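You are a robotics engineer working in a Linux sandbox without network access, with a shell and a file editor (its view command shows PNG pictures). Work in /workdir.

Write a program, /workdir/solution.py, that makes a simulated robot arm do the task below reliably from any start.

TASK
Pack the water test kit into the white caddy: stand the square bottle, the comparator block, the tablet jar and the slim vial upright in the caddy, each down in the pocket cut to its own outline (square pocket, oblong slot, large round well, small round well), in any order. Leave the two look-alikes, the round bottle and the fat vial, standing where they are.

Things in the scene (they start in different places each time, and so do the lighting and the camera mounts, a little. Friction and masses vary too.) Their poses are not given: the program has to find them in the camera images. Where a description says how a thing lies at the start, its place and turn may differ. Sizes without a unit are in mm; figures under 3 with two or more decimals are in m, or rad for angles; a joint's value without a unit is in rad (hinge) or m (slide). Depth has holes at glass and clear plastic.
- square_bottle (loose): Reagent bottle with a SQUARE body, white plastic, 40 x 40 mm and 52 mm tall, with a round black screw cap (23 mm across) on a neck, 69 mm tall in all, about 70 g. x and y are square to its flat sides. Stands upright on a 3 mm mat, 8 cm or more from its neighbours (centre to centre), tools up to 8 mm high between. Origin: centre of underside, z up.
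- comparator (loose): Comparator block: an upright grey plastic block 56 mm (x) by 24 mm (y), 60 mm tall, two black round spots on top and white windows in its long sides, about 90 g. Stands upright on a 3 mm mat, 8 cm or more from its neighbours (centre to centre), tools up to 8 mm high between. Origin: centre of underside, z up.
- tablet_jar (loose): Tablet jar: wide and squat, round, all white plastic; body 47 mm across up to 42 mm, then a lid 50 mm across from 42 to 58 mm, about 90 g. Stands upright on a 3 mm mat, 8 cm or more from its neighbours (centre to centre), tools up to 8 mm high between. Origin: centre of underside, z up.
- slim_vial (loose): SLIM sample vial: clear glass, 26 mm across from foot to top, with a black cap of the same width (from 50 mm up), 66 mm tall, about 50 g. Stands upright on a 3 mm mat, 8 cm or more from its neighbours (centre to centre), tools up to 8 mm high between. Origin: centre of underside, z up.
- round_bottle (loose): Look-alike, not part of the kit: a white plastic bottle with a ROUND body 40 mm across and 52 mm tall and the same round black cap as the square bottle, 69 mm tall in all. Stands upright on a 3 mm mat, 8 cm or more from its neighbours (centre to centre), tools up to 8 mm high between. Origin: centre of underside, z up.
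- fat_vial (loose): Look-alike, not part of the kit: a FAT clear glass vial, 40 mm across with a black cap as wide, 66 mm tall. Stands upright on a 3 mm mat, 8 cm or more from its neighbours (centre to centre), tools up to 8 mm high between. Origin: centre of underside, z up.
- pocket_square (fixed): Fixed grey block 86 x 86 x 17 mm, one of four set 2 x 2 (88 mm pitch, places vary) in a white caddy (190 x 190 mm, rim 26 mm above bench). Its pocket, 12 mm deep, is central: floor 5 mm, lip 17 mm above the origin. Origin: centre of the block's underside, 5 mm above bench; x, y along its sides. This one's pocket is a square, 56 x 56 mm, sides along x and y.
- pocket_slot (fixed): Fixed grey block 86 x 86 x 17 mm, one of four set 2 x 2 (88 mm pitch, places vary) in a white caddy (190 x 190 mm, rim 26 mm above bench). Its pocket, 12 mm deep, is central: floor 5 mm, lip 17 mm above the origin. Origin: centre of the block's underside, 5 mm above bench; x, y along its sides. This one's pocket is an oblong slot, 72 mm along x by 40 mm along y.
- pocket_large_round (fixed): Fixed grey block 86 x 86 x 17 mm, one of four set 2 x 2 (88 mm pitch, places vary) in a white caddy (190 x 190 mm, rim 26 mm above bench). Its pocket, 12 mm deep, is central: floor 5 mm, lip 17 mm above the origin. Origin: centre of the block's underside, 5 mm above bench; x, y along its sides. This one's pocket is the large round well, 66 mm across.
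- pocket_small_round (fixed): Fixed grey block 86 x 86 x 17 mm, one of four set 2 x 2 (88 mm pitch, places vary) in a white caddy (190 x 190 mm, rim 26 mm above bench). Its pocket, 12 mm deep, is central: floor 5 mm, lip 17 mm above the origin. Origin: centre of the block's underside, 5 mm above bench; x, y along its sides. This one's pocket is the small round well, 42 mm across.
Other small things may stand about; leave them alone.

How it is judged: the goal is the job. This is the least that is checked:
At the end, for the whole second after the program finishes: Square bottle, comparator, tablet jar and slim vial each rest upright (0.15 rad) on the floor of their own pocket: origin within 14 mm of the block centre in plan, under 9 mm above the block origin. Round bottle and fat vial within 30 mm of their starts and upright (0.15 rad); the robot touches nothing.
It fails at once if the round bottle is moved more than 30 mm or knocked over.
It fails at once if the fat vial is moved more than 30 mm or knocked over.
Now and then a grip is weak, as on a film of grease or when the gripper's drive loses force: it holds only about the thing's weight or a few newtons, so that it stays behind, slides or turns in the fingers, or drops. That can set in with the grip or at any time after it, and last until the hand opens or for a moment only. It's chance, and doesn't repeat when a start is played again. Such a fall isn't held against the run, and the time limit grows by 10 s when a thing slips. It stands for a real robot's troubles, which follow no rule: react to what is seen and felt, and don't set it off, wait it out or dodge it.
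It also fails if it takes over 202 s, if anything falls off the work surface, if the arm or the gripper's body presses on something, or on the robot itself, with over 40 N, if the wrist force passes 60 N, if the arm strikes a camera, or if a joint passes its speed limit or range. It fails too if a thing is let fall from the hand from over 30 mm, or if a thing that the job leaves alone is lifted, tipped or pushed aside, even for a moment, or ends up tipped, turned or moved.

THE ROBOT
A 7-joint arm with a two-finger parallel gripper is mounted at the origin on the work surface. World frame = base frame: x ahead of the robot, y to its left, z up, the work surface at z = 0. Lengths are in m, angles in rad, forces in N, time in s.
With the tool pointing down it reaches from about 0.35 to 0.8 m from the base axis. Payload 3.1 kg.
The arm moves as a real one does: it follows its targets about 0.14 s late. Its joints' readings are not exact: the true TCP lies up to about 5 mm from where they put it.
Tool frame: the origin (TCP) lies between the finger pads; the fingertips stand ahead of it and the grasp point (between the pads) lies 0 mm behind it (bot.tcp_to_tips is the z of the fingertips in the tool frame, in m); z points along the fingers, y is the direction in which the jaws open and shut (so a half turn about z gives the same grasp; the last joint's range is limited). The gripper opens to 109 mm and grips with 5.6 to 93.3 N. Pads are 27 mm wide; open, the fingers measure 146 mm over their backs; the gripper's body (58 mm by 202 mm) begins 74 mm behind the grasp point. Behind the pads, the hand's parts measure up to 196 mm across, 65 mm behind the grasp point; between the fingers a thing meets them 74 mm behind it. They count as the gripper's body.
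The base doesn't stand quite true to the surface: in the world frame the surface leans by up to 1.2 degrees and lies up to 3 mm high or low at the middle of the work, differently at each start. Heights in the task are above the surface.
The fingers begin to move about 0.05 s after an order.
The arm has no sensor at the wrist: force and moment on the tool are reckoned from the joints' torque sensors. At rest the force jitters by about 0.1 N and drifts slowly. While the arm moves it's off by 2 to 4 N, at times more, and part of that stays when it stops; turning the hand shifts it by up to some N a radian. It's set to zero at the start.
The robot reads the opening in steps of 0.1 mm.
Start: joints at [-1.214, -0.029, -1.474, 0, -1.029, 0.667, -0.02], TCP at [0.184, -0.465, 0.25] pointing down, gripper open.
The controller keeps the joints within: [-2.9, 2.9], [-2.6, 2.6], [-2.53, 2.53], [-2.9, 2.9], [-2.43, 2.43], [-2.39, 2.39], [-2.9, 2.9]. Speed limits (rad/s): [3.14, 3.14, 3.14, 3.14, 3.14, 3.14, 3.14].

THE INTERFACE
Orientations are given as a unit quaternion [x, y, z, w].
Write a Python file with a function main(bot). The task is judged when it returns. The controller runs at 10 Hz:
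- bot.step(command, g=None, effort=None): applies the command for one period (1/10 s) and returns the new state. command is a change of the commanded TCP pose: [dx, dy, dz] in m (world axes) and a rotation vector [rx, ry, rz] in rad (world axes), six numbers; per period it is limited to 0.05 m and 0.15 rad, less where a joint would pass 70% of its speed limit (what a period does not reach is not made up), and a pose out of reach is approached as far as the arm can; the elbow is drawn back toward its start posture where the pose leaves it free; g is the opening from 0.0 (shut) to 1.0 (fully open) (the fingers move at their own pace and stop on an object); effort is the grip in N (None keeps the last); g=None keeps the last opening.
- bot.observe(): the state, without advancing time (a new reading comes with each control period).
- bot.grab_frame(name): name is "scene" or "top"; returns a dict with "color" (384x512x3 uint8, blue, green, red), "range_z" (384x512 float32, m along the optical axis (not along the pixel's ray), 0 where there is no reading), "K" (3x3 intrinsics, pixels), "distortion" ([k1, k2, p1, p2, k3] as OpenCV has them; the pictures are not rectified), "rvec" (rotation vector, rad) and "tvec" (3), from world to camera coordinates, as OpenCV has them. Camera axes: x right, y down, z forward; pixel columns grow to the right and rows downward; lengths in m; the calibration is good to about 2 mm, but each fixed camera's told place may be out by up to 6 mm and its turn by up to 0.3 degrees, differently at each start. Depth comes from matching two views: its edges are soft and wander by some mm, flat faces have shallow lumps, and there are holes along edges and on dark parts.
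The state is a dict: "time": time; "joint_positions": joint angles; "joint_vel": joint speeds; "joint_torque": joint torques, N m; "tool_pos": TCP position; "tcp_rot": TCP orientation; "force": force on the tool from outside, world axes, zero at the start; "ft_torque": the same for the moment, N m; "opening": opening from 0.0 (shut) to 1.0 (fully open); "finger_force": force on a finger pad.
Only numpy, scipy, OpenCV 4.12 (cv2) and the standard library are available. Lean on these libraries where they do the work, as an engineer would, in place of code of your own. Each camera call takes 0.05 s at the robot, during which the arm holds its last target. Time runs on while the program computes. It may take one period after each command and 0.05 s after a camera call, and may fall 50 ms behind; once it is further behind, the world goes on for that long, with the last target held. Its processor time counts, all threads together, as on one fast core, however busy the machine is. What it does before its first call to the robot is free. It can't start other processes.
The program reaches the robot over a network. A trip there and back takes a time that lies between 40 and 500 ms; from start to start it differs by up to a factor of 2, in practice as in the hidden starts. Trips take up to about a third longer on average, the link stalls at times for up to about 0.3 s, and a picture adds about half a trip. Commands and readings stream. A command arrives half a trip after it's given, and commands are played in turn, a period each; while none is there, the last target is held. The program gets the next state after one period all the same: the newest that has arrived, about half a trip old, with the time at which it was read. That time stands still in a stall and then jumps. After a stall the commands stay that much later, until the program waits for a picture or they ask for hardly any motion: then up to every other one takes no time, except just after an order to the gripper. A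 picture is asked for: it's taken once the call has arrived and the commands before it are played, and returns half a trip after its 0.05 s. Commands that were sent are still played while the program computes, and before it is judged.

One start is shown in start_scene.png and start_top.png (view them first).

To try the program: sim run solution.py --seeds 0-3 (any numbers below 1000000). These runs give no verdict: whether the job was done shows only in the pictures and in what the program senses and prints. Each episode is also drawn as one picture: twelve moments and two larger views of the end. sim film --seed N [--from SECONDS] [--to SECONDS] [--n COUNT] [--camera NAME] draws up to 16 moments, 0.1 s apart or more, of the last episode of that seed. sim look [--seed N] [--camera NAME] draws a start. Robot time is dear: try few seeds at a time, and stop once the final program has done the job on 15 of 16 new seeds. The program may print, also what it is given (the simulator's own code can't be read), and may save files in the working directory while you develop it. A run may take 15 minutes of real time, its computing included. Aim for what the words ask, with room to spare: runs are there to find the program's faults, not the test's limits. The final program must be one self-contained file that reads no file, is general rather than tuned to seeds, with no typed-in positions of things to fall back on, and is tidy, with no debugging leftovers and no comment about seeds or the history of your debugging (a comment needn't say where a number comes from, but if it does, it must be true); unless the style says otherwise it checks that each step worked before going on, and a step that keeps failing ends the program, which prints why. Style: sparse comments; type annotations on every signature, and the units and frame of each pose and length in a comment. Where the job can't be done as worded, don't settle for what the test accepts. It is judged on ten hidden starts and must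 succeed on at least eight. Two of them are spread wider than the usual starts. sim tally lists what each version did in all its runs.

View /workdir/start_scene.png

View /workdir/start_top.png

```bash
cd /workdir; ls -la; sim --help; sim run --help; sim film --help; sim look --help; nproc; python3 -V
```

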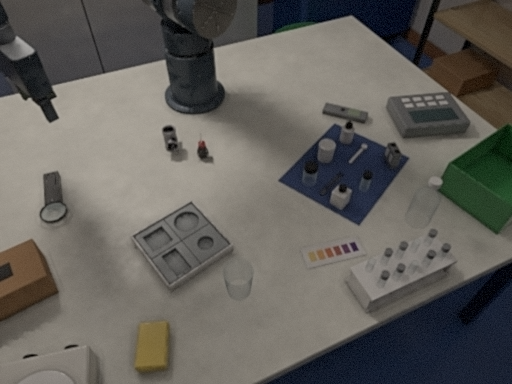

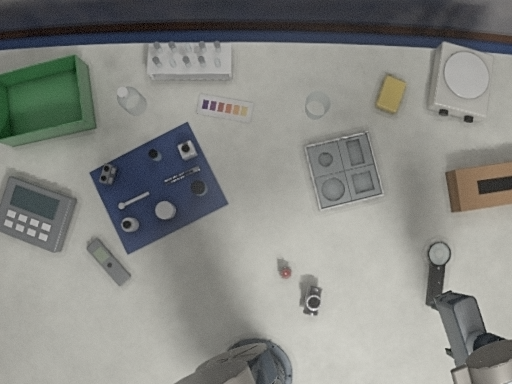

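```text
total 548
drwxr-xr-x  3 agent agent   4096 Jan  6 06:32 .
drwxr-xr-x 23 root  root    4096 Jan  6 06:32 ..
drwxr-xr-x  2 agent agent   4096 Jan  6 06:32 pics
-rw-r--r--  1 agent agent 276842 Jan  1  1970 start_scene.png
-rw-r--r--  1 agent agent 269258 Jan  1  1970 start_top.png
usage: sim [-h] {run,look,film,tally} ...

positional arguments:
  {run,look,film,tally}

options:
  -h, --help            show this help message and exit
usage: sim run [-h] [--seeds SEEDS] [--film] program

positional arguments:
  program

options:
  -h, --help     show this help message and exit
  --seeds SEEDS
  --film
usage: sim film [-h] [--seed SEED] [--from START] [--to STOP] [--n N]
                [--camera CAMERA]

options:
  -h, --help       show this help message and exit
  --seed SEED
  --from START
  --to STOP
  --n N
  --camera CAMERA
usage: sim look [-h] [--seed SEED] [--camera CAMERA]

options:
  -h, --help       show this help message and exit
  --seed SEED
  --camera CAMERA
4
Python 3.13.15
```

```bash
cd /workdir; mkdir -p data; cat > grab.py <<'E'
import numpy as np, pickle, time, os
def main(bot):
    s=bot.observe(); print(s, bot.tcp_to_tips, [a for a in dir(bot) if not a.startswith('_')])
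    fr={'top':[], 'scene':[]}
    for i in range(4):
        for n in fr:
            fr[n].append(bot.grab_frame(n)); print(bot.observe()['time'])
    for n in fr: print({k:v for k,v in fr[n][0].items() if k not in('color','range_z')})
    pickle.dump(fr,open('data/f_%d.pkl'%time.time_ns(),'wb'))
E
sim run grab.py --seeds 0-5; ls -la data pics
```

```text
seed 0: ran (4.84 s)
  peaks (forces smoothed over 0.04 s; joint_speed as a share of its limit): {'wrist_N': 0.62, 'joint_speed': 0.0}
  printed:
    {'time': 0.0, 'joint_positions': array([-1.21395483e+00, -2.20422688e-02, -1.48635425e+00,  1.41749954e-03,
           -1.03163087e+00,  6.67207864e-01, -1.99962994e-02]), 'joint_vel': array([-0.00018238, -0.00608999,  0.00631926, -0.0007363 ,  0.0035067 ,
           -0.00044855,  0.00015886]), 'joint_torque': array([ -0.35036988, -48.37004799,  49.5118799 ,  -2.72964398,
             3.75943081,  -0.10036636,   0.06097894]), 'tool_pos': array([ 0.1821926 , -0.45816593,  0.23974085]), 'tcp_rot': array([ 0.56204541,  0.82703584,  0.00681042, -0.00838431]), 'force': array([0., 0., 0.]), 'ft_torque': array([-0.00243556, -0.00157541, -0.00366347]), 'finger_force': 0.0, 'opening': 0.9996708721886999} 0.011 ['PlanningError', 'grab_frame', 'observe', 'step', 'tcp_to_tips']
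    0.2667
    0.7583
    1.2083
    1.625
    2.075
    2.4917
    2.9083
    3.425
    {'K': array([[495.05262558,   0.        , 255.07993479],
           [  0.        , 495.05262558, 193.79510028],
           [  0.        ,   0.        ,   1.        ]]), 'distortion': array([-0.20964891,  0.        ,  0.        ,  0.        ,  0.        ]), 'rvec': array([ 2.16176764, -2.17867362,  0.08908815]), 'tvec': array([-0.01305292,  0.53506585,  1.34556419])}
    {'K': array([[415.36629926,   0.        , 255.44006359],
           [  0.        , 415.36629926, 192.16731162],
           [  0.        ,   0.        ,   1.        ]]), 'distortion': array([0.02037247, 0.        , 0.        , 0.        , 0.        ]), 'rvec': array([ 2.12019753,  1.29919245, -0.46766535]), 'tvec': array([-0.23699147, -0.32789324,  1.48641835])}
seed 1: ran (4.31 s)
  peaks (forces smoothed over 0.04 s; joint_speed as a share of its limit): {'wrist_N': 0.64, 'joint_speed': 0.0}
  printed:
    {'time': 0.0, 'joint_positions': array([-1.21413048e+00, -2.19882926e-02, -1.48634982e+00,  1.25763295e-03,
           -1.03169635e+00,  6.67180269e-01, -2.00008119e-02]), 'joint_vel': array([-1.84985045e-04, -5.70260592e-03,  8.03661509e-03, -1.58966696e-05,
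            3.74108134e-03, -7.36504983e-04,  6.76694391e-04]), 'joint_torque': array([ 6.74102373e-01, -4.86522798e+01,  4.95112531e+01, -2.37192743e+00,
            3.75725413e+00, -4.89845534e-02,  6.01451337e-02]), 'tool_pos': array([ 0.18203228, -0.45820021,  0.23971246]), 'tcp_rot': array([ 0.56212367,  0.82698214,  0.00677173, -0.00846528]), 'force': array([0., 0., 0.]), 'ft_torque': array([ 0.00361514, -0.00827128,  0.00244714]), 'finger_force': 0.0, 'opening': 0.9996708721886999} 0.011 ['PlanningError', 'grab_frame', 'observe', 'step', 'tcp_to_tips']
    0.2667
    0.6667
    1.05
    1.425
    1.8
    2.1583
    2.5333
    2.9083
    {'K': array([[495.05262558,   0.        , 255.07993479],
           [  0.        , 495.05262558, 193.79510028],
           [  0.        ,   0.        ,   1.        ]]), 'distortion': array([-0.20964891,  0.        ,  0.        ,  0.        ,  0.        ]), 'rvec': array([ 2.15627665, -2.20034921,  0.08937313]), 'tvec': array([0.00925553, 0.53077573, 1.3696158 ])}
    {'K': array([[415.36629926,   0.        , 255.44006359],
           [  0.        , 415.36629926, 192.16731162],
           [  0.        ,   0.        ,   1.        ]]), 'distortion': array([0.02037247, 0.        , 0.        , 0.        , 0.        ]), 'rvec': array([ 2.11318953,  1.24371682, -0.49133729]), 'tvec': array([-0.25931993, -0.31195165,  1.47355904])}
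seed 2: ran (5.46 s)
  peaks (forces smoothed over 0.04 s; joint_speed as a share of its limit): {'wrist_N': 0.05, 'joint_speed': 0.0}
  printed:
    {'time': 0.0, 'joint_positions': array([-1.21391368, -0.02184265, -1.47457227,  0.00150088, -1.03197608,
            0.66739517, -0.01999868]), 'joint_vel': array([ 6.72943679e-04,  4.83703631e-04,  9.41909786e-04, -6.05600040e-04,
            1.27415759e-03,  7.53660616e-04, -3.16667089e-05]), 'joint_torque': array([-5.89063331e-01, -4.87109849e+01,  5.30887582e+01, -2.82271120e+00,
            3.98572777e+00, -1.83968796e-01, -1.06269919e-02]), 'tool_pos': array([ 0.18388615, -0.46253719,  0.2455285 ]), 'tcp_rot': array([ 0.56204452,  0.82708996,  0.00364722, -0.00385458]), 'force': array([0., 0., 0.]), 'ft_torque': array([ 0.00091046,  0.00474994, -0.00258699]), 'finger_force': 0.0, 'opening': 0.9996708721886999} 0.011 ['PlanningError', 'grab_frame', 'observe', 'step', 'tcp_to_tips']
    0.35
    0.8667
    1.3833
    2.0083
    2.45
    2.9833
    3.5167
    4.0083
    {'K': array([[495.05262558,   0.        , 255.07993479],
           [  0.        , 495.05262558, 193.79510028],
           [  0.        ,   0.        ,   1.        ]]), 'distortion': array([-0.20964891,  0.        ,  0.        ,  0.        ,  0.        ]), 'rvec': array([ 2.18992332, -2.15741841,  0.11721735]), 'tvec': array([-0.02377577,  0.53717521,  1.36452744])}
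    {'K': array([[415.36629926,   0.        , 255.44006359],
           [  0.        , 415.36629926, 192.16731162],
           [  0.        ,   0.        ,   1.        ]]), 'distortion': array([0.02037247, 0.        , 0.        , 0.        , 0.        ]), 'rvec': array([ 2.12456071,  1.30283682, -0.48454008]), 'tvec': array([-0.22848709, -0.34784612,  1.48538835])}
seed 3: ran (5.42 s)
  peaks (forces smoothed over 0.04 s; joint_speed as a share of its limit): {'wrist_N': 0.06, 'joint_speed': 0.0}
  printed:
    {'time': 0.0, 'joint_positions': array([-1.21383928, -0.0217229 , -1.47457452,  0.00159586, -1.03178039,
            0.6673195 , -0.01999786]), 'joint_vel': array([ 2.88719897e-04,  6.53572247e-04,  4.01705196e-04, -4.45552060e-04,
            1.51735841e-04, -5.27715970e-04, -6.14153142e-05]), 'joint_torque': array([ -0.95607892, -49.46888334,  53.05954632,  -3.05283391,
             3.85184362,  -0.08887317,   0.07372391]), 'tool_pos': array([ 0.18399877, -0.46260466,  0.24548224]), 'tcp_rot': array([ 0.56200958,  0.82711412,  0.00364233, -0.00376653]), 'force': array([0., 0., 0.]), 'ft_torque': array([-0.00240604, -0.00334482, -0.00511482]), 'finger_force': 0.0, 'opening': 0.9996708721886999} 0.011 ['PlanningError', 'grab_frame', 'observe', 'step', 'tcp_to_tips']
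    0.3667
    0.85
    1.3583
    1.8667
    2.3417
    2.8417
    3.35
    3.9417
    {'K': array([[495.05262558,   0.        , 255.07993479],
           [  0.        , 495.05262558, 193.79510028],
           [  0.        ,   0.        ,   1.        ]]), 'distortion': array([-0.20964891,  0.        ,  0.        ,  0.        ,  0.        ]), 'rvec': array([ 2.19393996, -2.1439808 ,  0.08425109]), 'tvec': array([-0.00409214,  0.51375786,  1.36778275])}
    {'K': array([[415.36629926,   0.        , 255.44006359],
           [  0.        , 415.36629926, 192.16731162],
           [  0.        ,   0.        ,   1.        ]]), 'distortion': array([0.02037247, 0.        , 0.        , 0.        , 0.        ]), 'rvec': array([ 2.13603094,  1.30714293, -0.46234951]), 'tvec': array([-0.22949728, -0.35622453,  1.48068322])}
seed 4: ran (4.91 s)
  peaks (forces smoothed over 0.04 s; joint_speed as a share of its limit): {'wrist_N': 0.62, 'joint_speed': 0.0}
  printed:
    {'time': 0.0, 'joint_positions': array([-1.21410751e+00, -2.19530101e-02, -1.48634515e+00,  1.28884152e-03,
           -1.03156388e+00,  6.67159052e-01, -2.00033531e-02]), 'joint_vel': array([ 0.0001312 , -0.00605108,  0.00637095, -0.00041686,  0.00313561,
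           -0.00248646, -0.00016839]), 'joint_torque': array([ 5.59785901e-01, -4.89996169e+01,  4.94085535e+01, -2.48928699e+00,
            3.64638486e+00,  3.30023538e-02, -2.66038359e-02]), 'tool_pos': array([ 0.18208008, -0.45825381,  0.23970673]), 'tcp_rot': array([ 0.56211203,  0.82699084,  0.00674868, -0.00840619]), 'force': array([0., 0., 0.]), 'ft_torque': array([ 0.00950035, -0.00682355,  0.01020229]), 'finger_force': 0.0, 'opening': 0.9996708721886999} 0.011 ['PlanningError', 'grab_frame', 'observe', 'step', 'tcp_to_tips']
    0.3083
    0.6833
    1.1417
    1.65
    2.0583
    2.55
    3.0417
    3.4833
    {'K': array([[495.05262558,   0.        , 255.07993479],
           [  0.        , 495.05262558, 193.79510028],
           [  0.        ,   0.        ,   1.        ]]), 'distortion': array([-0.20964891,  0.        ,  0.        ,  0.        ,  0.        ]), 'rvec': array([ 2.18301601, -2.1580615 ,  0.08833278]), 'tvec': array([-0.00396685,  0.53596283,  1.37212095])}
    {'K': array([[415.36629926,   0.        , 255.44006359],
           [  0.        , 415.36629926, 192.16731162],
           [  0.        ,   0.        ,   1.        ]]), 'distortion': array([0.02037247, 0.        , 0.        , 0.        , 0.        ]), 'rvec': array([ 2.10673309,  1.28196225, -0.51932261]), 'tvec': array([-0.2424543 , -0.2960028 ,  1.49710857])}
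seed 5: ran (4.27 s)
  peaks (forces smoothed over 0.04 s; joint_speed as a share of its limit): {'wrist_N': 0.63, 'joint_speed': 0.0}
  printed:
    {'time': 0.0, 'joint_positions': array([-1.21392133e+00, -2.20951644e-02, -1.48636276e+00,  1.43295729e-03,
           -1.03166674e+00,  6.67241530e-01, -2.00035527e-02]), 'joint_vel': array([ 0.00016988, -0.00638393,  0.00691269, -0.00047899,  0.00351314,
           -0.00317463, -0.0006844 ]), 'joint_torque': array([ -0.4709537 , -48.09341075,  49.53843597,  -2.8542827 ,
             3.7905036 ,  -0.13726689,   0.08807168]), 'tool_pos': array([ 0.18220577, -0.45813308,  0.23976021]), 'tcp_rot': array([ 0.56202769,  0.82704771,  0.00682384, -0.00839021]), 'force': array([0., 0., 0.]), 'ft_torque': array([-0.00080289,  0.00214908,  0.003445  ]), 'finger_force': 0.0, 'opening': 0.9996708721886999} 0.011 ['PlanningError', 'grab_frame', 'observe', 'step', 'tcp_to_tips']
    0.4167
    0.7917
    1.1167
    1.4417
    1.7917
    2.1083
    2.5
    2.8667
    {'K': array([[495.05262558,   0.        , 255.07993479],
           [  0.        , 495.05262558, 193.79510028],
           [  0.        ,   0.        ,   1.        ]]), 'distortion': array([-0.20964891,  0.        ,  0.        ,  0.        ,  0.        ]), 'rvec': array([ 2.15800487, -2.19347049,  0.09280485]), 'tvec': array([-0.0052425 ,  0.52289915,  1.35695982])}
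    {'K': array([[415.36629926,   0.        , 255.44006359],
           [  0.        , 415.36629926, 192.16731162],
           [  0.        ,   0.        ,   1.        ]]), 'distortion': array([0.02037247, 0.        , 0.        , 0.        , 0.        ]), 'rvec': array([ 2.10587408,  1.29574843, -0.45599936]), 'tvec': array([-0.23944688, -0.33874081,  1.48077903])}
6 run
data:
total 64544
drwxr-xr-x 2 agent agent     4096 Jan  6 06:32 .
drwxr-xr-x 4 agent agent     4096 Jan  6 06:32 ..
-rw-r--r-- 1 agent agent 11013435 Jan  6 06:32 f_1799217148632800527.pkl
-rw-r--r-- 1 agent agent 11013435 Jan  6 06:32 f_1799217149010381107.pkl
-rw-r--r-- 1 agent agent 11013435 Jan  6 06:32 f_1799217149055122149.pkl
-rw-r--r-- 1 agent agent 11013435 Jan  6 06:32 f_1799217149204633236.pkl
-rw-r--r-- 1 agent agent 11013435 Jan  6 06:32 f_1799217154466265670.pkl
-rw-r--r-- 1 agent agent 11013435 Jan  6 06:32 f_1799217154529892675.pkl

pics:
total 8
drwxr-xr-x 2 agent agent 4096 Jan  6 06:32 .
drwxr-xr-x 4 agent agent 4096 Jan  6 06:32 ..
```

```bash
cd /workdir; cat > v.py <<'E'
import pickle,glob,cv2,numpy as np
fs=sorted(glob.glob('data/f_*.pkl'))
T=[];S=[]
for f in fs:
    d=pickle.load(open(f,'rb'))
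    T.append(d['top'][0]['color']);S.append(d['scene'][0]['color'])
    R=cv2.Rodrigues(d['top'][0]['rvec'])[0];print(f,-R.T@d['top'][0]['tvec'],d['top'][0]['tvec'])
    R=cv2.Rodrigues(d['scene'][0]['rvec'])[0];print(-R.T@d['scene'][0]['tvec'])
cv2.imwrite('T.png',np.vstack([np.hstack(T[:3]),np.hstack(T[3:6])]))
cv2.imwrite('S.png',np.vstack([np.hstack(S[:3]),np.hstack(S[3:6])]))
E
python3 v.py; python3 -c "import matplotlib"
```

View /workdir/T.png

View /workdir/S.png

```text
data/f_1799217148632800527.pkl [ 0.41531539 -0.00184955  1.40895908] [0.00925553 0.53077573 1.3696158 ]
[ 1.20417628 -0.36928961  0.86574913]
data/f_1799217149010381107.pkl [ 0.40997425 -0.02942396  1.38854751] [-0.01305292  0.53506585  1.34556419]
[ 1.18728772 -0.3590217   0.91354788]
data/f_1799217149055122149.pkl [ 0.38843687 -0.01136     1.40846771] [-0.00409214  0.51375786  1.36778275]
[ 1.18750244 -0.36333078  0.91094259]
data/f_1799217149204633236.pkl [ 0.39844894 -0.00603063  1.4114743 ] [-0.02377577  0.53717521  1.36452744]
[ 1.20310186 -0.35515169  0.89777224]
data/f_1799217154466265670.pkl [ 0.40245833 -0.01557223  1.39734597] [-0.0052425   0.52289915  1.35695982]
[ 1.19362445 -0.37645284  0.89349348]
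data/f_1799217154529892675.pkl [ 0.40964915 -0.01151095  1.41493564] [-0.00396685  0.53596283  1.37212095]
[ 1.21364528 -0.32985305  0.89777387]
Traceback (most recent call last):
  File "<string>", line 1, in <module>
    import matplotlib
ModuleNotFoundError: No module named 'matplotlib'
```

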